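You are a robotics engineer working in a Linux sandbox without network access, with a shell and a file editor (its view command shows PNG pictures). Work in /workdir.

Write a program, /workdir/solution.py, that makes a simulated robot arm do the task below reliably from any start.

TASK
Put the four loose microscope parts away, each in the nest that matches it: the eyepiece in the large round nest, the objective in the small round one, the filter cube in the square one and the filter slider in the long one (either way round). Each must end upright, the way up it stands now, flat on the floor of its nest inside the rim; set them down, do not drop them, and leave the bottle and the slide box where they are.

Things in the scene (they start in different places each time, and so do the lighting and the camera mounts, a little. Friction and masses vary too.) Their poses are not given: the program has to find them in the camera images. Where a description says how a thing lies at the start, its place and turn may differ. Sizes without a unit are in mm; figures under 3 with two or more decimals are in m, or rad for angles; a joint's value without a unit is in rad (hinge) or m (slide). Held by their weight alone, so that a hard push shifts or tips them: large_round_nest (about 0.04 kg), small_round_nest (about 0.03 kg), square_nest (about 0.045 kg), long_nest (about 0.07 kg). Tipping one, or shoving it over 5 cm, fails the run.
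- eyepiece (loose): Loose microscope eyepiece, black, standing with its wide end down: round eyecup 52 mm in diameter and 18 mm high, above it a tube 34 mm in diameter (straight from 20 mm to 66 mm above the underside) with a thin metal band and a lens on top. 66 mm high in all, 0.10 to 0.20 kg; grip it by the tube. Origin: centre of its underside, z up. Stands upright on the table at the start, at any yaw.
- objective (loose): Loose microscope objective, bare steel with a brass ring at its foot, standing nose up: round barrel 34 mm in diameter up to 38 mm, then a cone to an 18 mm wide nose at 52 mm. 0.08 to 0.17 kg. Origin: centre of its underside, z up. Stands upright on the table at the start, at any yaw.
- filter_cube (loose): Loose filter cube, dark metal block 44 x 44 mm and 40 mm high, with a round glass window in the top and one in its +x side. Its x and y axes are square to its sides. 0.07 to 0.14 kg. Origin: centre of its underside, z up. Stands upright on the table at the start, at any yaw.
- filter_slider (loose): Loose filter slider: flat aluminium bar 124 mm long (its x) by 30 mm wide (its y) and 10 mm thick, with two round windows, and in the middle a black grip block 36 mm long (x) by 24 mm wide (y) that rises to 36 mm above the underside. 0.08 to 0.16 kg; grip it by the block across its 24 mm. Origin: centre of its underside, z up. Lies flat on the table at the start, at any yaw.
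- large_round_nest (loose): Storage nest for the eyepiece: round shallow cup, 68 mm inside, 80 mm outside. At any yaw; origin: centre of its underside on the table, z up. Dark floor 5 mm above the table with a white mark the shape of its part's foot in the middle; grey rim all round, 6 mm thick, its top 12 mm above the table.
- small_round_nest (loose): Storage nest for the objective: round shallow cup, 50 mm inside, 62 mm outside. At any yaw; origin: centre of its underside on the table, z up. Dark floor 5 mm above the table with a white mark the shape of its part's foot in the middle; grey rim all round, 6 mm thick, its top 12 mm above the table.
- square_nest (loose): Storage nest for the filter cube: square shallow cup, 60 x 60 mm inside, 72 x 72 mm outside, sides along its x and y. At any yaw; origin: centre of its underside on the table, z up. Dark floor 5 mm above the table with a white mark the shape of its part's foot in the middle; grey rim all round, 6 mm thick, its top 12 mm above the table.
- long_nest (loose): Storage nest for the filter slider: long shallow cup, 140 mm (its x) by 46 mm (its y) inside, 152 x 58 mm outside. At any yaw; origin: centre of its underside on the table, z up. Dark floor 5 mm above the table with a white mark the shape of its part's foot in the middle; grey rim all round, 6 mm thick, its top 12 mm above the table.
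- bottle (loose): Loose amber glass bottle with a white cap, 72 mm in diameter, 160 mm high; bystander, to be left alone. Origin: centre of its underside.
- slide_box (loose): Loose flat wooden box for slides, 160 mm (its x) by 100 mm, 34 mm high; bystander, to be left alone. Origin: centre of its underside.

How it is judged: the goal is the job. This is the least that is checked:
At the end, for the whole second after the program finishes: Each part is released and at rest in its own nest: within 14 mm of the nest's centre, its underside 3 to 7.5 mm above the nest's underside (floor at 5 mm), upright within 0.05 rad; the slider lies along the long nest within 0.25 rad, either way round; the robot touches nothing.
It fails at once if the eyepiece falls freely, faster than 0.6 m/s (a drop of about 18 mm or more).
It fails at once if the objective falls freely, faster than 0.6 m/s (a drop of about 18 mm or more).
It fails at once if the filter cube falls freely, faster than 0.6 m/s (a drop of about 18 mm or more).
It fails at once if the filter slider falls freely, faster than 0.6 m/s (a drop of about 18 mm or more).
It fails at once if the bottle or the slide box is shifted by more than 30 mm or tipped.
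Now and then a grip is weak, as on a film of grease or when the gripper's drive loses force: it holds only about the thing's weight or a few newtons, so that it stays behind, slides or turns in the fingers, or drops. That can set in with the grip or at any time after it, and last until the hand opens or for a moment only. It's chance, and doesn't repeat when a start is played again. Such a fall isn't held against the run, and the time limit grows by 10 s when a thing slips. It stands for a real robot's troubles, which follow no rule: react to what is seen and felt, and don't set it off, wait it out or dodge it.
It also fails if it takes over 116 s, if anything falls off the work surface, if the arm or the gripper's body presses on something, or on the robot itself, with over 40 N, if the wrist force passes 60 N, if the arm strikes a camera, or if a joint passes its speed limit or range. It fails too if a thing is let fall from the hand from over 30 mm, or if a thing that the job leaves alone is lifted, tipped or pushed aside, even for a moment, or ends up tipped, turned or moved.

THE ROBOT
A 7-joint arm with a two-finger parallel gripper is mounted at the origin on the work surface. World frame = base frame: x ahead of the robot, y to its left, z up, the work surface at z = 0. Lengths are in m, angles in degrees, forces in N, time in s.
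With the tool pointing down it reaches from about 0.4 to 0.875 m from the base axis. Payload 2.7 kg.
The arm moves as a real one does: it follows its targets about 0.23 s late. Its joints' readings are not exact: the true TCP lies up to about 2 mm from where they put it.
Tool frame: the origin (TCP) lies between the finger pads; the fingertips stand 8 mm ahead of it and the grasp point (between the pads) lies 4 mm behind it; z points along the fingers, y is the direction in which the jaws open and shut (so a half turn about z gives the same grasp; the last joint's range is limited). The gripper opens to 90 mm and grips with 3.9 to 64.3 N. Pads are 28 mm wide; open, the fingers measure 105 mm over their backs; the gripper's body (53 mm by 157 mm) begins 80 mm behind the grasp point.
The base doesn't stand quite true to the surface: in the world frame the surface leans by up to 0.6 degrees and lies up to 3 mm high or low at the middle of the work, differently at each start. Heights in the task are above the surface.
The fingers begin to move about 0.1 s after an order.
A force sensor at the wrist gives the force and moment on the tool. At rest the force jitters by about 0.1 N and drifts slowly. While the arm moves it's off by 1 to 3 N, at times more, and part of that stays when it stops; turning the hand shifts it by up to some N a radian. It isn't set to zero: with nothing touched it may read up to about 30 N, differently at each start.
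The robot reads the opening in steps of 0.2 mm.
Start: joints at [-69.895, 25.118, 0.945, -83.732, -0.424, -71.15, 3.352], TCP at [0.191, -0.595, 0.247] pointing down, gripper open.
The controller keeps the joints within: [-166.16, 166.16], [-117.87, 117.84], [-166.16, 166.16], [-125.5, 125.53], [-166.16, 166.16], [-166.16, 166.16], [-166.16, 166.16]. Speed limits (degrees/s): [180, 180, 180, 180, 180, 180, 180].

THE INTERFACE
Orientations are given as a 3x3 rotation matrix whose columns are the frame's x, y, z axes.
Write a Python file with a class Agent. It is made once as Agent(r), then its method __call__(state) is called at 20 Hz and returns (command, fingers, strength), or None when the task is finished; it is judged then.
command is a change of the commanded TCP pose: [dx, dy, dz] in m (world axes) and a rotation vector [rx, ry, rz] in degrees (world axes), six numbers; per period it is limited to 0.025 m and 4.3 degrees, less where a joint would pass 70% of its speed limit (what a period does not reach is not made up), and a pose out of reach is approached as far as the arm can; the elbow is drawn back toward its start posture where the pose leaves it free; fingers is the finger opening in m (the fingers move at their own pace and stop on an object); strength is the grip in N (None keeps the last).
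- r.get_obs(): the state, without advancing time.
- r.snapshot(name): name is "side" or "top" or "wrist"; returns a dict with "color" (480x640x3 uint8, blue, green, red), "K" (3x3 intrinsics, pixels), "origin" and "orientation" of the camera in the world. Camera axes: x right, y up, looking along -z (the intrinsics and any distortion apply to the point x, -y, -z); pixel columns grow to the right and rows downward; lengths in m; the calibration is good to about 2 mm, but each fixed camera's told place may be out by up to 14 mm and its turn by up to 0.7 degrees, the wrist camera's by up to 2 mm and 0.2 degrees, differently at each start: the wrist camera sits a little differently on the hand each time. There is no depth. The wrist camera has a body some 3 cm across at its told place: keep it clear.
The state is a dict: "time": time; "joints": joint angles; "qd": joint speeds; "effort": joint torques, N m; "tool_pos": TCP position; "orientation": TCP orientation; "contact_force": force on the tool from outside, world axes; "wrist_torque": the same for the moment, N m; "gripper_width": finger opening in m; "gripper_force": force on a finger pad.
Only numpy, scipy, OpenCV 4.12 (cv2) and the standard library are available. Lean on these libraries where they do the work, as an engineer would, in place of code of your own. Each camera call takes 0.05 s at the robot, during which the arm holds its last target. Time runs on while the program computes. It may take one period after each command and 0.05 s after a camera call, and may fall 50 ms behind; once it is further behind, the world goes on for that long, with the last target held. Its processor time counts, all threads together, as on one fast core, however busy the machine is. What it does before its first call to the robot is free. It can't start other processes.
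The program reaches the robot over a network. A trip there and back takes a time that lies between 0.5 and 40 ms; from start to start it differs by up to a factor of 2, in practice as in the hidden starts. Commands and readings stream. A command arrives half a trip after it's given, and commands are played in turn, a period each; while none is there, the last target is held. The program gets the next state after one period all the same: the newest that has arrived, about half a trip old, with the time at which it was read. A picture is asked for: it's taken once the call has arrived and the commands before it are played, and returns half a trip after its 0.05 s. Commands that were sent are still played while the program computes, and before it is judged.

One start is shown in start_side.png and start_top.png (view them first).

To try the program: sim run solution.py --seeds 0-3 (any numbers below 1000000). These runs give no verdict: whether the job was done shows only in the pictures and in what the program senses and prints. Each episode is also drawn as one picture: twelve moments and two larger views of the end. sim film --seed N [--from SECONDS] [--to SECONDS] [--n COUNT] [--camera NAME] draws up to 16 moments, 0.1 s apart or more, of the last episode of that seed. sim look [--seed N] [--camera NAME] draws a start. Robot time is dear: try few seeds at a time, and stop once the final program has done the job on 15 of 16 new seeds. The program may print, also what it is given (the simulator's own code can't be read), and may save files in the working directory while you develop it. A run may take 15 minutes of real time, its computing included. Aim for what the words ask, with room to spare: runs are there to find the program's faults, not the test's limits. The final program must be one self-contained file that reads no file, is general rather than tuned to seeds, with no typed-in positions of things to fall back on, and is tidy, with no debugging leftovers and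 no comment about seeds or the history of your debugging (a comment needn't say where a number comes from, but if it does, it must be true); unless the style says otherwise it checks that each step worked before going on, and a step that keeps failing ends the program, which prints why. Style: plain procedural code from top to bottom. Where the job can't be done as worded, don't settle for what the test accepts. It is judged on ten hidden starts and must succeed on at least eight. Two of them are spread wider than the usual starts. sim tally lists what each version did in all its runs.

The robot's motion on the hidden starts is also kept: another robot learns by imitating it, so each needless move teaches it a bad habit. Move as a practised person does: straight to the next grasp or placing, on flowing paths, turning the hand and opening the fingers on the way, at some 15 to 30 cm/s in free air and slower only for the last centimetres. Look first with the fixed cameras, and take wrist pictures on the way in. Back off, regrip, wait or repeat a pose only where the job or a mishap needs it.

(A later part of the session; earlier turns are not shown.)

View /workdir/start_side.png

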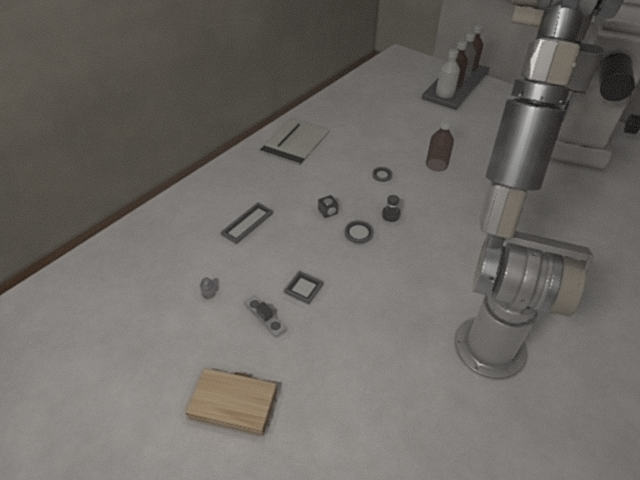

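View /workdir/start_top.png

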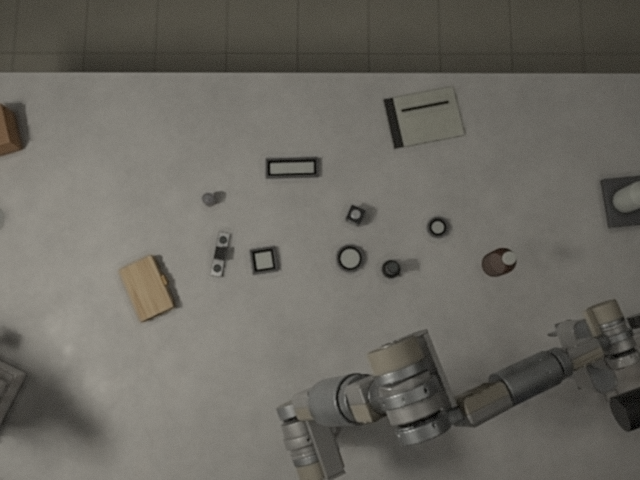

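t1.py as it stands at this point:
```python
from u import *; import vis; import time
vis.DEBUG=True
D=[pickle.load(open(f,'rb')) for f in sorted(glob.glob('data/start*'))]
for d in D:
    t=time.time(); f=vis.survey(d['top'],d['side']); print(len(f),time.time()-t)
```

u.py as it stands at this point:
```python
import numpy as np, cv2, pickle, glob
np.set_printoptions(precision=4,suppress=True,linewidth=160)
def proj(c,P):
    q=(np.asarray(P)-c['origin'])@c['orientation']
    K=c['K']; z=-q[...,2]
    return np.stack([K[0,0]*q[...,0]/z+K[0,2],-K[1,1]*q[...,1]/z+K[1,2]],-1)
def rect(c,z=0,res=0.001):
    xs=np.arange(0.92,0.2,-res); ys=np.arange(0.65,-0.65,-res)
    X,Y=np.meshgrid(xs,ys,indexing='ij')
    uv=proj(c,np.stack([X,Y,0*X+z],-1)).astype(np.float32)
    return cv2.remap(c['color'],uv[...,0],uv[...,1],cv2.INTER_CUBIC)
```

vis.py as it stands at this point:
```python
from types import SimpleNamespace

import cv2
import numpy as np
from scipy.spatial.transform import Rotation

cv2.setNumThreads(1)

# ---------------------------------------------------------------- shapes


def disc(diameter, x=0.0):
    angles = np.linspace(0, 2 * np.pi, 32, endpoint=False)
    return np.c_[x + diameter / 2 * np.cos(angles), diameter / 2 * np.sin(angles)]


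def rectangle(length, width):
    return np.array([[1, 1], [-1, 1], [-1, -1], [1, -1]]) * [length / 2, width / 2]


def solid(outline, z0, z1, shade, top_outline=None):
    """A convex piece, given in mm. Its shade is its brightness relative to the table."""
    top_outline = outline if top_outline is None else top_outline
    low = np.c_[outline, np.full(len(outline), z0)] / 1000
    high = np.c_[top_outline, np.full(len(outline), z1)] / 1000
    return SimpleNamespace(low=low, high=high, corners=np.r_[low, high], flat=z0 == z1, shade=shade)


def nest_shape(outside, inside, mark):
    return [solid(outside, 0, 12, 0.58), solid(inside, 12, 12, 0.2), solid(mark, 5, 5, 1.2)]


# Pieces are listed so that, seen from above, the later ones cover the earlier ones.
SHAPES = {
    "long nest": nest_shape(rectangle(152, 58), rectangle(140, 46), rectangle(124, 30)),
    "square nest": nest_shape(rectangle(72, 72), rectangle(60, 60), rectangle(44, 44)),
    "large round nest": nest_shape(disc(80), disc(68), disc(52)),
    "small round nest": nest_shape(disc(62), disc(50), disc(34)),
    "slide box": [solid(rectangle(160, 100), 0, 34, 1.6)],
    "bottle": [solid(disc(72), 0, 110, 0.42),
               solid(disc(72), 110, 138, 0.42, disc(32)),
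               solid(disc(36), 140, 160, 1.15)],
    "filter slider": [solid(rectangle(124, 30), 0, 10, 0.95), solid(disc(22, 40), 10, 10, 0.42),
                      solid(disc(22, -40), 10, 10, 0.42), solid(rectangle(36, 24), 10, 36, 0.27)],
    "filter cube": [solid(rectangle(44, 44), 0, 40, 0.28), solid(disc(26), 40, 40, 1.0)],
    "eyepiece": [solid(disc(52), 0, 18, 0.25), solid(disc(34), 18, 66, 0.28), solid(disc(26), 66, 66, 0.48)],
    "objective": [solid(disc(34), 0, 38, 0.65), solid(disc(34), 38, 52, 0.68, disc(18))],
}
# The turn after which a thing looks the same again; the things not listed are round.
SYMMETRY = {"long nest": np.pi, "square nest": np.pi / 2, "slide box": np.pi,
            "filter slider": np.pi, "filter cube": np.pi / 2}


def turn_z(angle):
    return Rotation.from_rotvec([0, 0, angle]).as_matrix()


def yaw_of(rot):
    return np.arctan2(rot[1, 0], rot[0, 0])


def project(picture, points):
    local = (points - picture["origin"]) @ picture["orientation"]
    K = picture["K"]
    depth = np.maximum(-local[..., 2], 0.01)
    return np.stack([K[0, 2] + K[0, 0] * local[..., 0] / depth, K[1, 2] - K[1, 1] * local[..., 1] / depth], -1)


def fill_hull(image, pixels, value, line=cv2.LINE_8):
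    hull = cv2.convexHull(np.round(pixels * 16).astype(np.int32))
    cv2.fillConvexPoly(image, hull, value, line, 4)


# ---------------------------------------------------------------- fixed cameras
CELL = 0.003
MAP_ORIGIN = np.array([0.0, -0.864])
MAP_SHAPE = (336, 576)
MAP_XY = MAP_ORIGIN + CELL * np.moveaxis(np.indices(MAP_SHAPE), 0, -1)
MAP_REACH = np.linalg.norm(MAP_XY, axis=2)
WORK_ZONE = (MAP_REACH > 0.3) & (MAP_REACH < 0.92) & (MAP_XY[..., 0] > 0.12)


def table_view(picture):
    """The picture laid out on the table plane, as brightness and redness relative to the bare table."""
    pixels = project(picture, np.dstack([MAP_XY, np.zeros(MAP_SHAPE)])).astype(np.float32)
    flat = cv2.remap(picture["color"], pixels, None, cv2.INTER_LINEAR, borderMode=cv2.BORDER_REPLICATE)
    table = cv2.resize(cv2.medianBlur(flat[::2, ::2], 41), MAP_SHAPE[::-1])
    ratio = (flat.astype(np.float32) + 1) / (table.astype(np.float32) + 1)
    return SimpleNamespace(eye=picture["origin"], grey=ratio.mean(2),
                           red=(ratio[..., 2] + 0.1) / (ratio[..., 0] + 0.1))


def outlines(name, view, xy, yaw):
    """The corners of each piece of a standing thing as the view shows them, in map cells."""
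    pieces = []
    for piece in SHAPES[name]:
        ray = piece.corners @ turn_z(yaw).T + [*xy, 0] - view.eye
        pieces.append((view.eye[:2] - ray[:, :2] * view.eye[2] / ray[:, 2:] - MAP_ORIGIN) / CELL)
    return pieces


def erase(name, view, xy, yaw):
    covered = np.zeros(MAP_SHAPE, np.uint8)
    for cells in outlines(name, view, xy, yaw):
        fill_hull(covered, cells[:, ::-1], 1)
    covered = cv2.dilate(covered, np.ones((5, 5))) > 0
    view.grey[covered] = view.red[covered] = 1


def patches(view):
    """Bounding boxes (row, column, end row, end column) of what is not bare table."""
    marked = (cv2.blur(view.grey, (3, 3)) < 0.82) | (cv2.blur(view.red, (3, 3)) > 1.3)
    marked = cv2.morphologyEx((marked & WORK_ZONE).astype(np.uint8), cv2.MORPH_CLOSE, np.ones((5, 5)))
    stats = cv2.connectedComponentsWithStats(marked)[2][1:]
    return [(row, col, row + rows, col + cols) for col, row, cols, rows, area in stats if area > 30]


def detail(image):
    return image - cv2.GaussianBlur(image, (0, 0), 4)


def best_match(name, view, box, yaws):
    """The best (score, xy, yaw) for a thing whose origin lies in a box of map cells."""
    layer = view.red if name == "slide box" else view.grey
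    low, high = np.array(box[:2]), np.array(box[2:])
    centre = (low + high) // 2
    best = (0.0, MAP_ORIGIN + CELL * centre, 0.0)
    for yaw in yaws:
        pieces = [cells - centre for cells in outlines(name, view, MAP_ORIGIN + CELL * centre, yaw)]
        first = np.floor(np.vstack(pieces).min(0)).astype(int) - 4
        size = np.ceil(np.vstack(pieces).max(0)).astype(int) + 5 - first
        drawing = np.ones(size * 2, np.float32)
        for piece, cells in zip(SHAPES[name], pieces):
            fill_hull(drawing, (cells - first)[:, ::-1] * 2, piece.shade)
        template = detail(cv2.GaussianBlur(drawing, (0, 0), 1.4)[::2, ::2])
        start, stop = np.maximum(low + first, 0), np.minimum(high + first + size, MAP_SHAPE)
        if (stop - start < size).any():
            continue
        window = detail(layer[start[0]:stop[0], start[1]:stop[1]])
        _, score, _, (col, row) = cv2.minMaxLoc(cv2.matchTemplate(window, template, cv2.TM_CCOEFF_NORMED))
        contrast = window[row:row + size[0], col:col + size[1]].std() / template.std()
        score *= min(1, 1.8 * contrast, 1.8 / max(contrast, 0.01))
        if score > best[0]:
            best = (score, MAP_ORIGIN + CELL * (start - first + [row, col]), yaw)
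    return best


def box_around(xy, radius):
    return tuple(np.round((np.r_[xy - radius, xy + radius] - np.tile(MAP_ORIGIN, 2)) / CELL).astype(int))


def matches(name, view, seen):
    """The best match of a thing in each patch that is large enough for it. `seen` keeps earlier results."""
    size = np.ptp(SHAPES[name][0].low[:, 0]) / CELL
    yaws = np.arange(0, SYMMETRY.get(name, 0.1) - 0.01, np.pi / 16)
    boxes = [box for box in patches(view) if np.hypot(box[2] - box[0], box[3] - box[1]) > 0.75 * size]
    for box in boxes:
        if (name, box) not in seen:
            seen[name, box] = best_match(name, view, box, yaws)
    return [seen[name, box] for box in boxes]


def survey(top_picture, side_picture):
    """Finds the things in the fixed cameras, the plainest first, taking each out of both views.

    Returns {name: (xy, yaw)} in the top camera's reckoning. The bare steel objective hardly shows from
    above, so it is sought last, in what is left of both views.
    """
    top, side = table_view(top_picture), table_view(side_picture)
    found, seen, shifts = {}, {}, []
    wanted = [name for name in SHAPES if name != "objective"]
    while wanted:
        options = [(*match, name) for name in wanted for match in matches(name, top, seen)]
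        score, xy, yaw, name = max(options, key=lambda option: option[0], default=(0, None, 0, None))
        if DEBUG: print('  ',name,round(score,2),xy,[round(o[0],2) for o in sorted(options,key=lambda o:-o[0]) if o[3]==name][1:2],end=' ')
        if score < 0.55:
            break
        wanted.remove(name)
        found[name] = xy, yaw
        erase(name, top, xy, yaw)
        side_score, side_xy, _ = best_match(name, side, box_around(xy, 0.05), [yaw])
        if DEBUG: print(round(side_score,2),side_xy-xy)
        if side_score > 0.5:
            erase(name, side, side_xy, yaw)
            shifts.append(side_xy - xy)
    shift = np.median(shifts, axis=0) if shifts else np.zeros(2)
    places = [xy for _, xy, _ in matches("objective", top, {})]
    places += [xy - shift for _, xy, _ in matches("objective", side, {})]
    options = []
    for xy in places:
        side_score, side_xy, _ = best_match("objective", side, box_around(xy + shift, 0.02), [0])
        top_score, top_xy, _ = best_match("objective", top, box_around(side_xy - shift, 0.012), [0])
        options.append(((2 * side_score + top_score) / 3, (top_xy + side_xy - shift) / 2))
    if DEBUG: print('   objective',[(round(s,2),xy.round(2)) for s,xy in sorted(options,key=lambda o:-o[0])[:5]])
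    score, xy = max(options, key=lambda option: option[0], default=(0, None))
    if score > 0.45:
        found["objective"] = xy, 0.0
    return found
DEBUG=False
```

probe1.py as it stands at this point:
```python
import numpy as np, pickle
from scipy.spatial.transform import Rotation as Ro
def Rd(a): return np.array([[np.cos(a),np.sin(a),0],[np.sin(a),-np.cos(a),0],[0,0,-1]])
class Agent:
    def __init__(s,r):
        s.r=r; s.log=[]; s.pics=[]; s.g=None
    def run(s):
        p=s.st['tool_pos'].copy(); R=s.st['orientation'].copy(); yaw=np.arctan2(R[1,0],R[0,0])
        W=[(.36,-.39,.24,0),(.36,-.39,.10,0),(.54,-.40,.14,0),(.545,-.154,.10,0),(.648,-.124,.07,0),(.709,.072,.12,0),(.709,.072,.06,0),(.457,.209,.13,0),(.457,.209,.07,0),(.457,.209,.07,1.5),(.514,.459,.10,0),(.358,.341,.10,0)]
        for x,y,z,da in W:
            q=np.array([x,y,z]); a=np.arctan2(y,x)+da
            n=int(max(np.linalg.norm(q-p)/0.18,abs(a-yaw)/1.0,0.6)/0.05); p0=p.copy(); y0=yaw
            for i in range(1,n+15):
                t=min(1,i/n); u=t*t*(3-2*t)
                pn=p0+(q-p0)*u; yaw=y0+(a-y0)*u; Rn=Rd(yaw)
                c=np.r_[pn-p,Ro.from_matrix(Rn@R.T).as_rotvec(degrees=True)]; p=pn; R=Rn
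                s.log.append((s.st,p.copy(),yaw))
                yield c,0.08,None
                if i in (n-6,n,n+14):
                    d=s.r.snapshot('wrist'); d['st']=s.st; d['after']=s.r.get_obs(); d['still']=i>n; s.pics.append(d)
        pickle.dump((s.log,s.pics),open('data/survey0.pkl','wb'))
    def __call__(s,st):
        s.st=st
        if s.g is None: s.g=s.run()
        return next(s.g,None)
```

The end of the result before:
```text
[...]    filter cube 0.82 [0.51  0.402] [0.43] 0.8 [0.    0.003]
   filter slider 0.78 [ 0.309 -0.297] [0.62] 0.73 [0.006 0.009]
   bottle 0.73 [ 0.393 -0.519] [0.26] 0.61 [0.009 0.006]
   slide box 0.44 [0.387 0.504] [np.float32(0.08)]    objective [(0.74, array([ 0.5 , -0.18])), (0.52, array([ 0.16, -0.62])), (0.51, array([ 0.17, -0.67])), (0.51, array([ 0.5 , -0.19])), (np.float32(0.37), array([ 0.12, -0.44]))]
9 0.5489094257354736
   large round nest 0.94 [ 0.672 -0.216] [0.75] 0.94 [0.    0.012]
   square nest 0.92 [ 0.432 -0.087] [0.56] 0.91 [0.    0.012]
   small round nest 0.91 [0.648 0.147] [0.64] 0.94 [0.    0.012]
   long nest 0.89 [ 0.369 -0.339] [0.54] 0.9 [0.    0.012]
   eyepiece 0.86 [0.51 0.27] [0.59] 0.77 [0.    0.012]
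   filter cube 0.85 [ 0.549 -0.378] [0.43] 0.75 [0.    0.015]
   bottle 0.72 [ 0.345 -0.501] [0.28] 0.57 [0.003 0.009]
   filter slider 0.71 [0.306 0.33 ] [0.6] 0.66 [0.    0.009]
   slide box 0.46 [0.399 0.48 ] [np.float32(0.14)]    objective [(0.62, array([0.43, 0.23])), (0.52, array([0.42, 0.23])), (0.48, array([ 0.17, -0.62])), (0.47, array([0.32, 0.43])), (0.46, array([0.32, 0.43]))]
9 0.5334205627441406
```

```bash
cd /workdir; python3 - <<'E'
s=open('vis.py').read()
s=s[:s.index("def survey(")]
s=s.replace('''    layer = view.red if name == "slide box" else view.grey\n''','').replace("detail(layer[","detail(view.grey[")
s=s.replace('''(cv2.blur(view.grey, (3, 3)) < 0.82) | (cv2.blur(view.red, (3, 3)) > 1.3)''','cv2.blur(view.grey, (3, 3)) < 0.82')
s=s.replace("view.grey[covered] = view.red[covered] = 1","view.grey[covered] = 1").replace("0, 34, 1.6","0, 34, 1.0").replace("> 0.12)","> 0.18)").replace("MAP_REACH > 0.3)","MAP_REACH > 0.33)")
s=s.replace('''    yaws = np.arange(0, SYMMETRY.get(name, 0.1) - 0.01, np.pi / 16)
''','''    yaws = np.arange(0, SYMMETRY.get(name, 0.1) - 0.01, min(0.2, 5 / size))
''')
s+='''def find_slide_box(view):
    """The wooden patch that is nearest to the box in size, as (xy, yaw), or None."""
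    wood = ((cv2.blur(view.red, (3, 3)) > 1.25) & (view.grey > 0.7)).astype(np.uint8)
    wood = cv2.morphologyEx(wood, cv2.MORPH_OPEN, np.ones((7, 7)))
    options = []
    for contour in cv2.findContours(wood, cv2.RETR_EXTERNAL, cv2.CHAIN_APPROX_SIMPLE)[0]:
        corners = MAP_ORIGIN + CELL * cv2.boxPoints(cv2.minAreaRect(contour))[:, ::-1]
        short, long = sorted([corners[1] - corners[0], corners[2] - corners[1]], key=np.linalg.norm)
        misfit = abs(np.linalg.norm(long) - 0.165) + abs(np.linalg.norm(short) - 0.105)
        xy = corners.mean(0) + (view.eye[:2] - corners.mean(0)) * 0.025 / view.eye[2]
        if misfit < 0.05 and np.linalg.norm(xy) < 0.95:
            options.append((misfit, xy, np.arctan2(long[1], long[0])))
    return min(options, key=lambda option: option[0])[1:] if options else None


def survey(top_picture, side_picture):
    """Finds the things in the fixed cameras, the plainest first, taking each out of both views.

    Returns {name: (xy, yaw)} in the top camera's reckoning. The two bright metal parts change their
    looks with the light, so they are sought last and have to show in both views.
    """
    top, side = table_view(top_picture), table_view(side_picture)
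    found, seen, shifts = {}, {}, []
    shiny = ["filter slider", "objective"]
    plain = [name for name in SHAPES if name not in shiny + ["slide box"]]
    box = find_slide_box(top)
    if box:
        found["slide box"] = box
        erase("slide box", top, *box)
    while plain:
        options = [(*match, name) for name in plain for match in matches(name, top, seen)]
        score, xy, yaw, name = max(options, key=lambda option: option[0], default=(0, None, 0, None))
        if DEBUG>1: print('  ',name,round(score,2),xy,[round(o[0],2) for o in sorted(options,key=lambda o:-o[0]) if o[3]==name][1:2])
        if score < 0.55:
            break
        plain.remove(name)
        found[name] = xy, yaw
        erase(name, top, xy, yaw)
        side_score, side_xy, _ = best_match(name, side, box_around(xy, 0.05), [yaw])
        if side_score > 0.5:
            erase(name, side, side_xy, yaw)
            shifts.append(side_xy - xy)
    shift = np.median(shifts, axis=0) if shifts else np.zeros(2)
    if box:
        erase("slide box", side, box[0] + shift, box[1])
    for name in shiny:
        places = [(xy, yaw) for _, xy, yaw in matches(name, top, {})]
        places += [(xy - shift, yaw) for _, xy, yaw in matches(name, side, {})]
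        options = []
        for xy, yaw in places:
            side_score, side_xy, _ = best_match(name, side, box_around(xy + shift, 0.02), [yaw])
            top_score, top_xy, _ = best_match(name, top, box_around(side_xy - shift, 0.012), [yaw])
            options.append(((side_score + top_score) / 2, top_xy, side_xy, yaw))
        if DEBUG: print('  ',name,[f'{o[0]:.2f} {o[1].round(2)}' for o in sorted(options,key=lambda o:-o[0])[:5]])
        score, top_xy, side_xy, yaw = max(options, key=lambda option: option[0], default=(0, None, None, 0))
        if score > 0.4:
            found[name] = (top_xy + side_xy - shift) / 2, yaw
            erase(name, top, top_xy, yaw)
            erase(name, side, side_xy, yaw)
    return found
DEBUG=False
'''
open('vis.py','w').write(s)
E
python3 t1.py
```

```text
   filter slider ['0.70 [ 0.36 -0.38]', '0.46 [ 0.87 -0.23]', '0.45 [ 0.82 -0.24]', '0.32 [0.3  0.46]', '0.28 [ 0.19 -0.8 ]']
   objective ['0.66 [0.46 0.18]', '0.66 [0.46 0.18]', '0.42 [ 0.18 -0.65]', '0.34 [ 0.79 -0.24]', '0.33 [ 0.89 -0.22]']
9 0.5802388191223145
   filter slider ['0.70 [ 0.36 -0.17]', '0.70 [ 0.36 -0.17]', '0.46 [ 0.85 -0.2 ]', '0.45 [ 0.8  -0.21]', '0.31 [ 0.2 -0.4]']
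   objective ['0.75 [0.51 0.42]', '0.75 [0.51 0.42]', '0.36 [ 0.25 -0.69]', '0.36 [ 0.87 -0.19]', '0.33 [ 0.77 -0.21]']
10 0.48024582862854004
   filter slider ['0.68 [0.41 0.27]', '0.68 [0.41 0.27]', '0.52 [0.25 0.46]', '0.51 [0.25 0.46]', '0.46 [ 0.82 -0.25]']
   objective ['0.52 [0.24 0.48]', '0.52 [0.51 0.4 ]', '0.52 [0.51 0.4 ]', '0.49 [ 0.64 -0.23]', '0.49 [ 0.64 -0.23]']
9 0.5361483097076416
   filter slider ['0.72 [ 0.62 -0.02]', '0.72 [ 0.62 -0.02]', '0.47 [0.26 0.48]', '0.46 [ 0.88 -0.22]', '0.45 [ 0.8  -0.24]']
   objective ['0.62 [0.55 0.29]', '0.62 [0.55 0.29]', '0.49 [ 0.47 -0.31]', '0.49 [ 0.47 -0.31]', '0.48 [ 0.18 -0.6 ]']
9 0.5852413177490234
   filter slider ['0.69 [ 0.44 -0.39]', '0.65 [ 0.44 -0.39]', '0.44 [0.46 0.5 ]', '0.43 [ 0.77 -0.24]', '0.38 [ 0.65 -0.2 ]']
   objective ['0.77 [ 0.65 -0.2 ]', '0.76 [ 0.65 -0.2 ]', '0.61 [0.5  0.26]', '0.61 [0.5  0.26]', '0.36 [ 0.77 -0.24]']
9 0.5842852592468262
   filter slider ['0.79 [ 0.7  -0.12]', '0.79 [ 0.7  -0.12]', '0.44 [ 0.87 -0.23]', '0.42 [ 0.78 -0.25]', '0.38 [0.5  0.53]']
   objective ['0.60 [ 0.46 -0.1 ]', '0.60 [ 0.46 -0.1 ]', '0.56 [0.63 0.18]', '0.56 [0.63 0.18]', '0.39 [ 0.78 -0.25]']
10 0.48570966720581055
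   filter slider ['0.79 [ 0.31 -0.3 ]', '0.79 [ 0.31 -0.3 ]', '0.47 [ 0.86 -0.23]', '0.46 [ 0.78 -0.24]', '0.41 [0.36 0.44]']
   objective ['0.70 [ 0.5  -0.18]', '0.53 [ 0.5  -0.18]', '0.49 [ 0.17 -0.68]', '0.37 [0.48 0.  ]', '0.33 [ 0.78 -0.24]']
9 0.5272488594055176
   filter slider ['0.69 [0.31 0.33]', '0.69 [0.31 0.33]', '0.44 [ 0.87 -0.22]', '0.43 [0.31 0.46]', '0.41 [ 0.82 -0.24]']
   objective ['0.59 [0.43 0.23]', '0.52 [0.41 0.23]', '0.48 [0.32 0.43]', '0.48 [0.32 0.43]', '0.39 [ 0.51 -0.39]']
9 0.5438084602355957
```

```bash
cd /workdir; python3 -c "
from u import *; from vis import *
D=[pickle.load(open(f,'rb')) for f in sorted(glob.glob('data/start*'))]
o=[table_view(d['top']).red[80:200,400:520] for d in D]
for a in o: print(np.percentile(a,[5,50,90,95]))
cv2.imwrite('m.png',cv2.resize(np.clip((np.hstack(o)-.8)*255,0,255).astype(np.uint8),None,fx=2,fy=2))"
```

View /workdir/m.png

```text
[0.9703 0.9941 1.1771 1.1938]
[0.9871 0.9991 1.2691 1.2941]
[0.9831 0.9993 1.2069 1.2278]
[0.9838 0.9987 1.2259 1.2569]
[0.9806 0.9979 1.2249 1.2499]
[0.9922 1.     1.2961 1.3347]
[0.9765 0.9987 1.1994 1.2273]
[0.977  0.9983 1.2283 1.2543]
```

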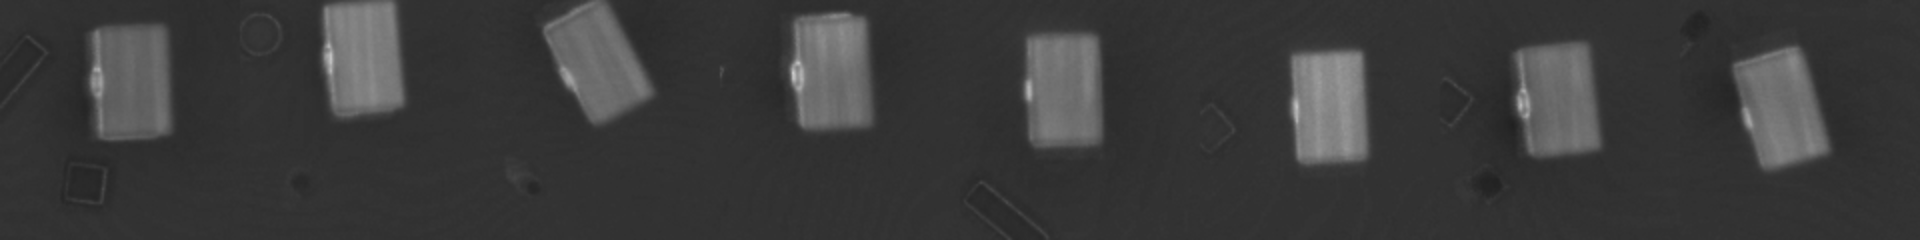

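```bash
cd /workdir; python3 - <<'E'
s=open('vis.py').read()
s=s.replace("> 1.25) &","> 1.1) &")
s=s.replace('''            options.append(((side_score + top_score) / 2, top_xy, side_xy, yaw))
''','''            score = (side_score + top_score) / 2
            if any(np.linalg.norm(top_xy - other) < 0.07 for other, _ in found.values()):
                score *= 0.75  # more likely that thing's shadow
            options.append((score, top_xy, side_xy, yaw))
''')
s=s.replace("DEBUG=False\n",'''

# ---------------------------------------------------------------- wrist camera
def hand_pieces(width):
    """Corners of the fingers and of the gripper's body in the tool frame."""
    pieces = [np.array([[x, y, z] for x in (-0.028, 0.028) for y in (-0.085, 0.085) for z in (-0.084, -0.12)])]
    for side in (-1, 1):
        sections = ((0.009, 0.016, 0.009), (-0.07, 0.016, 0.026))
        pieces.append(np.array([[x * half, side * (width / 2 + y), z] for z, half, thick in sections
                                for x in (-1, 1) for y in (-0.002, thick)]))
        pieces.append(np.array([[x, side * (width / 2 + y), z] for x in (-0.022, 0.022)
                                for y in (0.0, 0.06) for z in (-0.068, -0.084)]))
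    return pieces


def cover(mask, picture, pieces, pos, rot):
    for corners in pieces:
        fill_hull(mask, project(picture, corners @ rot.T + pos), 1)


def visible_edges(name, pos, rot, picture, hidden):
    """Points every few mm along the edges that the camera can see, in the thing's frame, with their
    directions and the share that the hand and the picture's border leave in view."""
    eye = (picture["origin"] - pos) @ rot
    own = np.zeros_like(hidden)
    points, directions, total = [], [], 0
    for piece in SHAPES[name][::-1]:
        low, high = piece.low, piece.high
        next_low, next_high = np.roll(low, -1, 0), np.roll(high, -1, 0)
        facing = np.sum(np.cross(next_low - low, high - low) * (eye - low), 1) > 0
        upper, lower = facing | (eye[2] > high[0, 2]), facing | (eye[2] < low[0, 2] and not piece.flat)
        contour = facing != np.roll(facing, 1)
        starts = np.r_[high[upper], low[lower], low[contour]]
        spans = np.r_[next_high[upper], next_low[lower], high[contour]] - starts
        counts = np.ceil(np.linalg.norm(spans, axis=1) / 0.004).astype(int)
        index = np.repeat(np.arange(len(counts)), counts)
        along = (np.arange(len(index)) - (np.cumsum(counts) - counts)[index] + 0.5) / counts[index]
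        samples = starts[index] + spans[index] * along[:, None]
        pixels = np.round(project(picture, samples @ rot.T + pos)).astype(int)
        inside = np.clip(pixels, 4, [635, 475])
        clear = own[inside[:, 1], inside[:, 0]] == 0
        total += clear.sum()
        clear &= (inside == pixels).all(1) & (hidden[inside[:, 1], inside[:, 0]] == 0)
        points.append(samples[clear])
        directions.append(spans[index][clear])
        if not piece.flat:
            cover(own, picture, [piece.corners], pos, rot)
    points = np.vstack(points)
    return points, np.vstack(directions), len(points) / max(total, 1)


def edge_pixels(picture, points, directions, pos, rot):
    """Where edge points fall in the picture, and the unit normals of the edges there."""
    pixels = project(picture, points @ rot.T + pos)
    along = project(picture, (points + 0.01 * directions) @ rot.T + pos) - pixels
    return pixels, along[:, ::-1] * [1, -1] / (np.linalg.norm(along, axis=1, keepdims=True) + 1e-9)


def edge_field(picture):
    """Edges as vectors of twice their angle, so that dark-light and light-dark count the same.
    Their length rises with the contrast towards 1."""
    grey = cv2.cvtColor(picture["color"], cv2.COLOR_BGR2GRAY).astype(np.float32)
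    grey = cv2.GaussianBlur(grey / grey[:380:8, ::8].mean(), (0, 0), 0.8)
    gx, gy = cv2.Sobel(grey, -1, 1, 0, scale=1 / 8), cv2.Sobel(grey, -1, 0, 1, scale=1 / 8)
    size = cv2.magnitude(gx, gy) + 1e-6
    scale = 1 / (size * (size + 0.03))
    return cv2.merge([(gx * gx - gy * gy) * scale, 2 * gx * gy * scale])


def doubled(normals):
    return np.c_[normals[:, 0] ** 2 - normals[:, 1] ** 2, 2 * normals[:, 0] * normals[:, 1]]


def search(picture, field, points, directions, pos, rot, radius, turns):
    """Slides and turns the edge points over the picture; returns the pose where they match best."""
    pixel_size = np.linalg.norm(picture["origin"] - pos) / picture["K"][0, 0]
    reach = int(min(radius / pixel_size, 70)) + 2
    best = (-np.inf, pos, rot)
    for turn in turns:
        turned = turn_z(turn) @ rot
        pixels, normals = edge_pixels(picture, points, directions, pos, turned)
        pixels = np.round(pixels).astype(int)
        corner = pixels.min(0) - 2
        size = pixels.max(0) + 3 - corner
        template = np.zeros((size[1], size[0], 2), np.float32)
        template[pixels[:, 1] - corner[1], pixels[:, 0] - corner[0]] = doubled(normals)
        window = cv2.warpAffine(field, np.c_[np.eye(2), reach - corner], size + 2 * reach, flags=cv2.INTER_NEAREST)
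        scores = cv2.GaussianBlur(cv2.matchTemplate(window, template, cv2.TM_CCORR), (0, 0), 1)
        _, score, _, place = cv2.minMaxLoc(scores)
        if score > best[0]:
            middle = points.mean(0) @ turned.T + pos
            pixel = project(picture, middle) + place - reach
            ray = picture["orientation"] @ (np.linalg.solve(picture["K"], [*pixel, 1]) * [1, -1, -1])
            moved = picture["origin"] + ray * (middle[2] - picture["origin"][2]) / ray[2]
            best = (score, pos + moved - middle, turned)
    return best[1:]


def fit(thing, picture, field, hidden):
    """Fits a thing's edges to a wrist picture, weighing them against what is known of its pose.

    Returns the new pos, rot and cov and the share of the edges that was found, or None if too little
    of the thing is in view.
    """
    pos, rot = thing.pos, thing.rot
    points, directions, share = visible_edges(thing.name, pos, rot, picture, hidden)
    if share < MIN_IN_VIEW:
        return None
    spread = np.sqrt(np.diag(thing.cov))
    if max(spread[:2]) > 0.0015:
        steps = int(min(2.5 * spread[5], SYMMETRY.get(thing.name, 0) / 2) / 0.08)
        turns = 0.08 * np.arange(-steps, steps + 1)
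        for radius in (3 * max(spread[:2]), 0.003):
            pos, rot = search(picture, field, points, directions, pos, rot, radius, turns)
            turns = [0]
            points, directions, share = visible_edges(thing.name, pos, rot, picture, hidden)
            if share < MIN_IN_VIEW:
                return None
    prior = np.linalg.inv(thing.cov)
    for reach in (5, 3.5, 2.5, 2, 2):
        pixels, normals = edge_pixels(picture, points, directions, pos, rot)
        offsets = np.linspace(-reach, reach, 21)
        probes = (pixels[:, None] + offsets[:, None] * normals[:, None]).astype(np.float32)
        response = np.einsum("nki,ni->nk", cv2.remap(field, probes, None, cv2.INTER_LINEAR), doubled(normals))
        peak = np.argmax(response * (1 - 0.15 * (offsets / reach) ** 2), 1)
        error, strength = offsets[peak], response.max(1)
        weight = np.clip(strength - 0.2, 0, 0.5) * 2 / (1 + (error / (0.4 * reach)) ** 2) ** 2
        weight *= EDGE_WEIGHT
        arms = points @ rot.T
        slope = np.stack([np.sum((project(picture, arms + pos + step) - pixels) * normals, 1) / 1e-4
                          for step in 1e-4 * np.eye(3)], 1)
        jacobian = np.c_[slope, np.cross(arms, slope)]
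        change = np.r_[pos - thing.pos, Rotation.from_matrix(rot @ thing.rot.T).as_rotvec()]
        cov = np.linalg.inv(prior + jacobian.T @ (weight[:, None] * jacobian))
        step = cov @ (jacobian.T @ (weight * error) - prior @ change)
        pos, rot = pos + step[:3], Rotation.from_rotvec(step[3:]).as_matrix() @ rot
    quality = np.mean((strength > 0.35) & (abs(error) < 1.3))
    return SimpleNamespace(name=thing.name, pos=pos, rot=rot, cov=cov, quality=quality, share=share)
MIN_IN_VIEW=0.3
EDGE_WEIGHT=0.3
DEBUG=False
''')
open('vis.py','w').write(s)
E
python3 t1.py | grep -v slider; cat > t2.py <<'E'
from u import *; from vis import *; import time
d=pickle.load(open(sorted(glob.glob('data/start*'))[0],'rb'))
log,pics=pickle.load(open('data/survey0.pkl','rb'))
f=survey(d['top'],d['side'])
st=d['st']; mR=st['orientation'].T@d['wrist']['orientation']; mp=(d['wrist']['origin']-st['tool_pos'])@st['orientation']
out={}; ims=[]
for i,p in enumerate(pics):
    R=p['orientation']@mR.T; P=p['origin']-R@mp
    t=time.time(); F=edge_field(p); t1=time.time()-t
    H=np.zeros((480,640),np.uint8); cover(H,p,hand_pieces(p['st']['gripper_width']),P,R)
    im=p['color'].copy(); im[H>0,1]+=30
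    for n,(xy,yaw) in f.items():
        if n in('bottle','slide box'): continue
        th=SimpleNamespace(name=n,pos=np.r_[xy,0],rot=turn_z(yaw),cov=np.diag([.012,.012,.006,.007,.007,.07])**2)
        t=time.time(); r=fit(th,p,F,H)
        if r:
            out.setdefault(n,[]).append(f"{i:2d} {p['still']:d} h{P[2]:.2f} {(r.pos*1000).round(1)} yaw {np.degrees(yaw_of(r.rot)):.1f} q{r.quality:.2f} sh{r.share:.2f} sd{(np.sqrt(np.diag(r.cov))*1000).round(1)} {1000*(time.time()-t):.0f}ms {1000*t1:.0f}")
            pts,_,_=visible_edges(n,r.pos,r.rot,p,H)
            for u,v in project(p,pts@r.rot.T+r.pos): im[int(round(v)),int(round(u))]=(0,0,255)
    ims.append(im)
for n in out: print(n,f[n]); print('\n'.join(out[n]))
cv2.imwrite('m.png',np.vstack([np.hstack([cv2.resize(ims[i][140:420,120:520],None,fx=1.6,fy=1.6) for i in r]) for r in ((5,8,11),(20,26,35))]))
E
python3 t2.py
```

View /workdir/m.png

```text
   objective ['0.66 [0.46 0.18]', '0.66 [0.46 0.18]', '0.42 [ 0.18 -0.65]', '0.34 [ 0.79 -0.24]', '0.33 [ 0.89 -0.22]']
10 0.5952954292297363
   objective ['0.75 [0.51 0.42]', '0.75 [0.51 0.42]', '0.36 [ 0.25 -0.69]', '0.36 [ 0.87 -0.19]', '0.33 [ 0.77 -0.21]']
10 0.4990971088409424
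   objective ['0.52 [0.51 0.4 ]', '0.52 [0.51 0.4 ]', '0.37 [ 0.64 -0.23]', '0.37 [ 0.64 -0.23]', '0.33 [ 0.17 -0.67]']
10 0.5080471038818359
   objective ['0.62 [0.55 0.29]', '0.62 [0.55 0.29]', '0.48 [ 0.18 -0.6 ]', '0.37 [ 0.47 -0.31]', '0.37 [ 0.47 -0.31]']
10 0.5804641246795654
   objective ['0.77 [ 0.65 -0.2 ]', '0.76 [ 0.65 -0.2 ]', '0.46 [0.5  0.26]', '0.45 [0.5  0.26]', '0.36 [ 0.77 -0.24]']
10 0.5575313568115234
   objective ['0.60 [ 0.46 -0.1 ]', '0.60 [ 0.46 -0.1 ]', '0.42 [0.63 0.18]', '0.42 [0.63 0.18]', '0.39 [ 0.78 -0.25]']
10 0.5017821788787842
   objective ['0.70 [ 0.5  -0.18]', '0.53 [ 0.5  -0.18]', '0.49 [ 0.17 -0.68]', '0.33 [ 0.78 -0.24]', '0.30 [ 0.23 -0.74]']
10 0.5291752815246582
   objective ['0.59 [0.43 0.23]', '0.52 [0.41 0.23]', '0.38 [0.31 0.43]', '0.36 [ 0.89 -0.22]', '0.33 [ 0.17 -0.7 ]']
10 0.5443787574768066
large round nest (array([ 0.543, -0.153]), np.float64(0.0))
 0 0 h0.24 [ 534.4 -147.9    0.1] yaw -0.1 q1.00 sh0.48 sd[ 1.7  3.9  4.4  6.8  6.9 63.5] 7ms 4
 1 0 h0.24 [ 533.5 -150.3    1.8] yaw -0.2 q0.95 sh0.90 sd[ 0.8  1.7  2.2  6.4  6.5 58.3] 7ms 2
 2 1 h0.24 [ 533.8 -149.3    0.1] yaw 0.0 q0.96 sh1.00 sd[ 0.7  1.6  2.   6.4  6.5 57. ] 7ms 1
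 3 0 h0.21 [ 533.5 -150.2    1.4] yaw -0.4 q0.95 sh0.80 sd[ 0.7  1.8  2.3  6.4  6.6 58.3] 7ms 2
 9 0 h0.11 [ 532.6 -152.7    1.4] yaw 0.1 q0.93 sh0.72 sd[ 0.4  0.6  1.4  6.8  6.7 55. ] 8ms 2
10 0 h0.10 [ 532.6 -152.7    1.5] yaw 0.4 q0.88 sh1.00 sd[ 0.4  0.3  1.   6.7  6.7 51.2] 8ms 4
11 1 h0.10 [ 532.6 -152.9    1.6] yaw -0.1 q0.92 sh1.00 sd[ 0.4  0.2  1.   6.8  6.8 50.5] 9ms 1
12 0 h0.10 [ 532.6 -153.     1.4] yaw -0.1 q0.93 sh0.99 sd[ 0.4  0.2  1.   6.7  6.7 51.3] 9ms 2
eyepiece (array([ 0.54 , -0.435]), np.float64(0.0))
 0 0 h0.24 [ 535.4 -429.3   -4.7] yaw -0.1 q0.91 sh1.00 sd[ 1.1  0.6  2.4  5.4  5.8 66. ] 6ms 4
 1 0 h0.24 [ 534.  -430.5   -3.5] yaw 0.4 q0.92 sh1.00 sd[ 0.9  0.4  2.6  5.3  5.8 65.3] 6ms 2
 2 1 h0.24 [ 533.7 -430.8   -3.2] yaw -0.1 q0.89 sh1.00 sd[ 0.8  0.3  2.6  5.3  5.8 65.3] 6ms 1
 3 0 h0.21 [ 533.7 -430.8   -3.1] yaw -0.1 q0.88 sh1.00 sd[ 0.8  0.3  2.2  5.1  5.6 64.7] 7ms 2
 4 0 h0.13 [ 534.1 -430.8   -2.9] yaw 0.0 q0.90 sh0.83 sd[ 0.7  0.3  1.9  5.   5.4 62.6] 7ms 3
 5 1 h0.10 [ 534.2 -430.8   -2.6] yaw 0.0 q0.92 sh0.61 sd[ 0.9  0.4  2.3  5.3  6.  63.1] 7ms 1
 6 0 h0.12 [ 532.4 -431.3   -1.2] yaw 0.3 q0.89 sh1.00 sd[ 0.3  0.3  1.5  4.8  4.8 62.2] 7ms 2
 7 0 h0.13 [ 532.6 -431.7   -2.1] yaw 0.4 q0.94 sh1.00 sd[ 0.3  0.3  1.8  5.1  5.1 62.9] 7ms 4
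 8 1 h0.14 [ 532.3 -431.7   -1.9] yaw 0.3 q0.87 sh1.00 sd[ 0.4  0.3  1.9  5.1  5.5 65.2] 7ms 2
 9 0 h0.11 [ 531.3 -434.4   -3. ] yaw -0.4 q0.93 sh0.94 sd[ 0.5  0.7  1.5  5.3  4.8 62.5] 7ms 2
filter slider (array([ 0.3585, -0.3825]), np.float64(1.4516129032258063))
 0 0 h0.24 [ 349.3 -380.8   -0.7] yaw 88.2 q0.81 sh0.93 sd[0.3 1.  3.1 6.8 6.6 7.2] 15ms 4
 1 0 h0.24 [ 348.6 -381.    -2.4] yaw 88.2 q0.85 sh1.00 sd[0.3 0.6 2.4 6.7 6.6 6.7] 16ms 2
 2 1 h0.24 [ 348.5 -381.4   -2. ] yaw 88.3 q0.88 sh1.00 sd[0.4 0.5 2.4 6.7 6.6 6.9] 16ms 1
 3 0 h0.21 [ 348.4 -381.3   -2.6] yaw 88.2 q0.82 sh1.00 sd[0.4 0.5 2.1 6.6 6.6 6.5] 17ms 2
 4 0 h0.13 [ 348.5 -381.2   -2.4] yaw 88.2 q0.81 sh1.00 sd[0.3 0.4 1.3 6.4 6.4 5.5] 20ms 3
 5 1 h0.10 [ 348.5 -381.2   -2. ] yaw 88.1 q0.82 sh1.00 sd[0.3 0.3 1.1 6.2 6.2 5.1] 22ms 1
small round nest (array([ 0.648, -0.123]), np.float64(0.0))
 9 0 h0.11 [ 636.6 -122.    -0.6] yaw -0.3 q0.93 sh1.00 sd[ 0.2  0.9  1.4  6.7  6.7 58.8] 7ms 2
10 0 h0.10 [ 636.5 -122.8   -0.9] yaw 0.0 q0.92 sh1.00 sd[ 0.2  0.4  1.2  6.8  6.8 56.6] 7ms 4
11 1 h0.10 [ 636.4 -122.7   -1.9] yaw -0.1 q0.88 sh1.00 sd[ 0.2  0.4  1.2  6.9  6.9 57.4] 8ms 1
12 0 h0.10 [ 636.4 -123.    -1.1] yaw 0.3 q0.84 sh1.00 sd[ 0.2  0.4  1.3  6.9  6.9 58.4] 7ms 2
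13 0 h0.08 [ 635.9 -123.4   -0.9] yaw 0.3 q0.90 sh1.00 sd[ 0.3  0.3  1.2  6.9  6.9 58.1] 8ms 4
14 1 h0.07 [ 635.8 -123.9   -0.5] yaw -0.3 q0.88 sh1.00 sd[ 0.5  0.2  1.1  6.8  6.8 58.3] 8ms 1
15 0 h0.10 [ 635.3 -126.    -1.5] yaw -0.1 q0.90 sh0.63 sd[ 1.   1.   2.3  6.9  6.8 63.2] 7ms 2
16 0 h0.12 [ 636.  -126.5   -0.4] yaw -0.0 q0.88 sh0.54 sd[ 1.6  2.2  3.8  6.8  6.9 64.7] 6ms 4
17 1 h0.12 [ 636.4 -126.3    0.3] yaw -0.1 q0.83 sh0.41 sd[ 2.1  3.1  4.7  6.9  6.9 66.2] 6ms 1
18 0 h0.12 [ 636.3 -126.7    0.3] yaw 0.0 q0.86 sh0.41 sd[ 2.1  3.   4.5  6.9  6.9 66. ] 5ms 2
filter cube (array([0.702, 0.069]), np.float64(1.0))
15 0 h0.10 [688.9  69.4  -0.2] yaw 58.1 q0.96 sh0.75 sd[ 0.5  0.8  1.8  6.5  6.3 16.5] 16ms 2
16 0 h0.12 [688.8  68.1  -1.1] yaw 59.1 q0.97 sh1.00 sd[ 0.7  0.3  1.7  6.2  6.5 13.6] 15ms 4
17 1 h0.12 [689.1  67.8  -0.8] yaw 58.7 q0.98 sh1.00 sd[ 0.7  0.3  1.7  6.1  6.4 14.6] 16ms 1
18 0 h0.12 [689.   67.8  -1. ] yaw 58.7 q0.98 sh1.00 sd[ 0.7  0.3  1.7  6.1  6.4 14.7] 15ms 2
19 0 h0.08 [688.9  67.9  -0.6] yaw 59.1 q0.99 sh0.98 sd[ 0.6  0.2  1.3  5.9  6.2 13.1] 18ms 4
20 1 h0.06 [689.   67.9   0. ] yaw 58.9 q0.99 sh0.91 sd[ 0.6  0.2  1.2  5.8  6.2 12.7] 18ms 1
21 0 h0.11 [692.3  65.   -2. ] yaw 58.6 q0.97 sh0.96 sd[ 0.5  0.6  1.3  5.8  5.8 11.4] 17ms 1
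22 0 h0.13 [693.1  64.6  -2. ] yaw 58.7 q0.98 sh0.43 sd[ 1.2  1.5  2.8  6.7  6.3 21.4] 12ms 4
objective (array([0.459, 0.189]), np.float64(0.0))
21 0 h0.11 [441.2 202.2   2.5] yaw -0.0 q0.88 sh0.39 sd[ 2.8  0.5  4.6  6.7  6.8 70. ] 5ms 1
22 0 h0.13 [441.  202.3   2.5] yaw -0.0 q0.89 sh1.00 sd[ 1.2  0.4  2.8  6.4  6.6 69.7] 6ms 4
23 1 h0.13 [440.8 202.2   1.3] yaw 0.1 q0.76 sh1.00 sd[ 1.2  0.4  3.   6.5  6.7 69.3] 6ms 1
24 0 h0.13 [440.7 202.1   1.4] yaw 0.1 q0.79 sh1.00 sd[ 1.1  0.4  2.9  6.4  6.7 69.3] 6ms 2
25 0 h0.09 [441.6 202.2   3.6] yaw -0.0 q0.77 sh1.00 sd[ 1.1  0.4  2.3  6.3  6.6 69.1] 6ms 4
26 1 h0.07 [441.7 202.1   4.2] yaw 0.3 q0.82 sh1.00 sd[ 0.9  0.4  1.8  6.2  6.5 68.3] 6ms 1
27 0 h0.07 [443.1 200.7   1.2] yaw -0.0 q0.81 sh1.00 sd[ 0.5  0.8  1.9  6.3  6.2 69.9] 6ms 2
28 0 h0.07 [444.2 201.    1.2] yaw -0.1 q0.87 sh1.00 sd[ 0.3  0.8  1.8  6.3  6.  68.2] 6ms 4
29 1 h0.07 [444.6 201.    0.5] yaw 0.0 q0.90 sh1.00 sd[ 0.3  0.8  1.9  6.3  6.1 69.7] 6ms 2
34 0 h0.10 [442.7 197.1  -2.9] yaw 0.1 q0.76 sh0.39 sd[ 0.5  3.2  4.5  6.9  6.9 69.9] 5ms 4
35 1 h0.10 [442.2 200.7   2.5] yaw -0.0 q0.80 sh0.95 sd[ 0.3  1.8  2.3  6.8  6.4 69.9] 6ms 1
square nest (array([0.513, 0.459]), np.float64(1.4000000000000001))
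22 0 h0.13 [497.1 456.1   1.9] yaw 82.8 q0.92 sh0.36 sd[ 0.7  2.3  3.3  6.8  6.9 10.6] 14ms 4
23 1 h0.13 [497.3 454.7   3.7] yaw 82.5 q0.97 sh0.48 sd[0.4 1.5 2.3 6.7 6.8 9.3] 14ms 1
24 0 h0.13 [497.3 454.9   3.3] yaw 82.7 q0.96 sh0.49 sd[0.4 1.5 2.2 6.7 6.8 9. ] 14ms 2
30 0 h0.09 [499.1 452.9   4.3] yaw 83.0 q0.98 sh1.00 sd[0.2 0.1 0.8 6.9 6.7 5.4] 22ms 2
31 0 h0.10 [498.7 453.1   5.1] yaw 83.0 q0.89 sh1.00 sd[0.3 0.2 0.9 6.7 6.6 5.9] 21ms 4
32 1 h0.10 [498.5 453.1   5. ] yaw 83.0 q0.89 sh1.00 sd[0.4 0.2 0.9 6.6 6.6 6. ] 21ms 1
33 0 h0.10 [498.4 453.1   4.1] yaw 83.0 q1.00 sh1.00 sd[0.1 0.1 0.8 6.9 6.9 5.2] 24ms 2
34 0 h0.10 [498.5 453.3   2.4] yaw 83.2 q0.98 sh0.59 sd[0.3 0.3 2.8 6.9 6.9 6.9] 17ms 4
long nest (array([0.354, 0.345]), np.float64(2.4671052631578947))
22 0 h0.13 [342.6 336.5   5.9] yaw 140.0 q0.95 sh0.51 sd[1.8 1.1 3.4 6.8 6.7 3.9] 19ms 4
23 1 h0.13 [343.1 336.    7. ] yaw 140.0 q0.95 sh0.67 sd[0.9 0.6 1.4 6.3 6.5 3.5] 21ms 1
24 0 h0.13 [343.  336.1   6.8] yaw 140.0 q0.94 sh0.64 sd[0.9 0.6 1.5 6.4 6.5 3.6] 22ms 2
25 0 h0.09 [341.4 337.    3.6] yaw 139.9 q0.99 sh0.45 sd[2.1 1.3 4.  6.8 6.8 4. ] 20ms 4
26 1 h0.07 [341.6 336.9   4. ] yaw 140.0 q0.99 sh0.37 sd[2.1 1.3 3.8 6.8 6.8 5.1] 20ms 1
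27 0 h0.07 [344.6 335.7   5.5] yaw 140.1 q0.92 sh0.64 sd[0.4 0.2 0.9 6.7 6.6 3.5] 28ms 2
28 0 h0.07 [345.4 336.1   5.9] yaw 140.2 q0.90 sh0.49 sd[0.3 0.2 1.1 6.8 6.7 4.9] 24ms 4
29 1 h0.07 [345.4 336.2   5.1] yaw 140.2 q0.88 sh0.47 sd[0.3 0.2 1.2 6.9 6.9 5.6] 23ms 2
34 0 h0.10 [342.5 336.1   5. ] yaw 140.1 q0.95 sh0.67 sd[0.6 0.8 1.3 6.7 6.8 4.3] 23ms 4
35 1 h0.10 [342.6 335.9   4.5] yaw 140.1 q0.99 sh0.83 sd[0.3 0.2 0.7 6.3 6.7 3.3] 24ms 1
```

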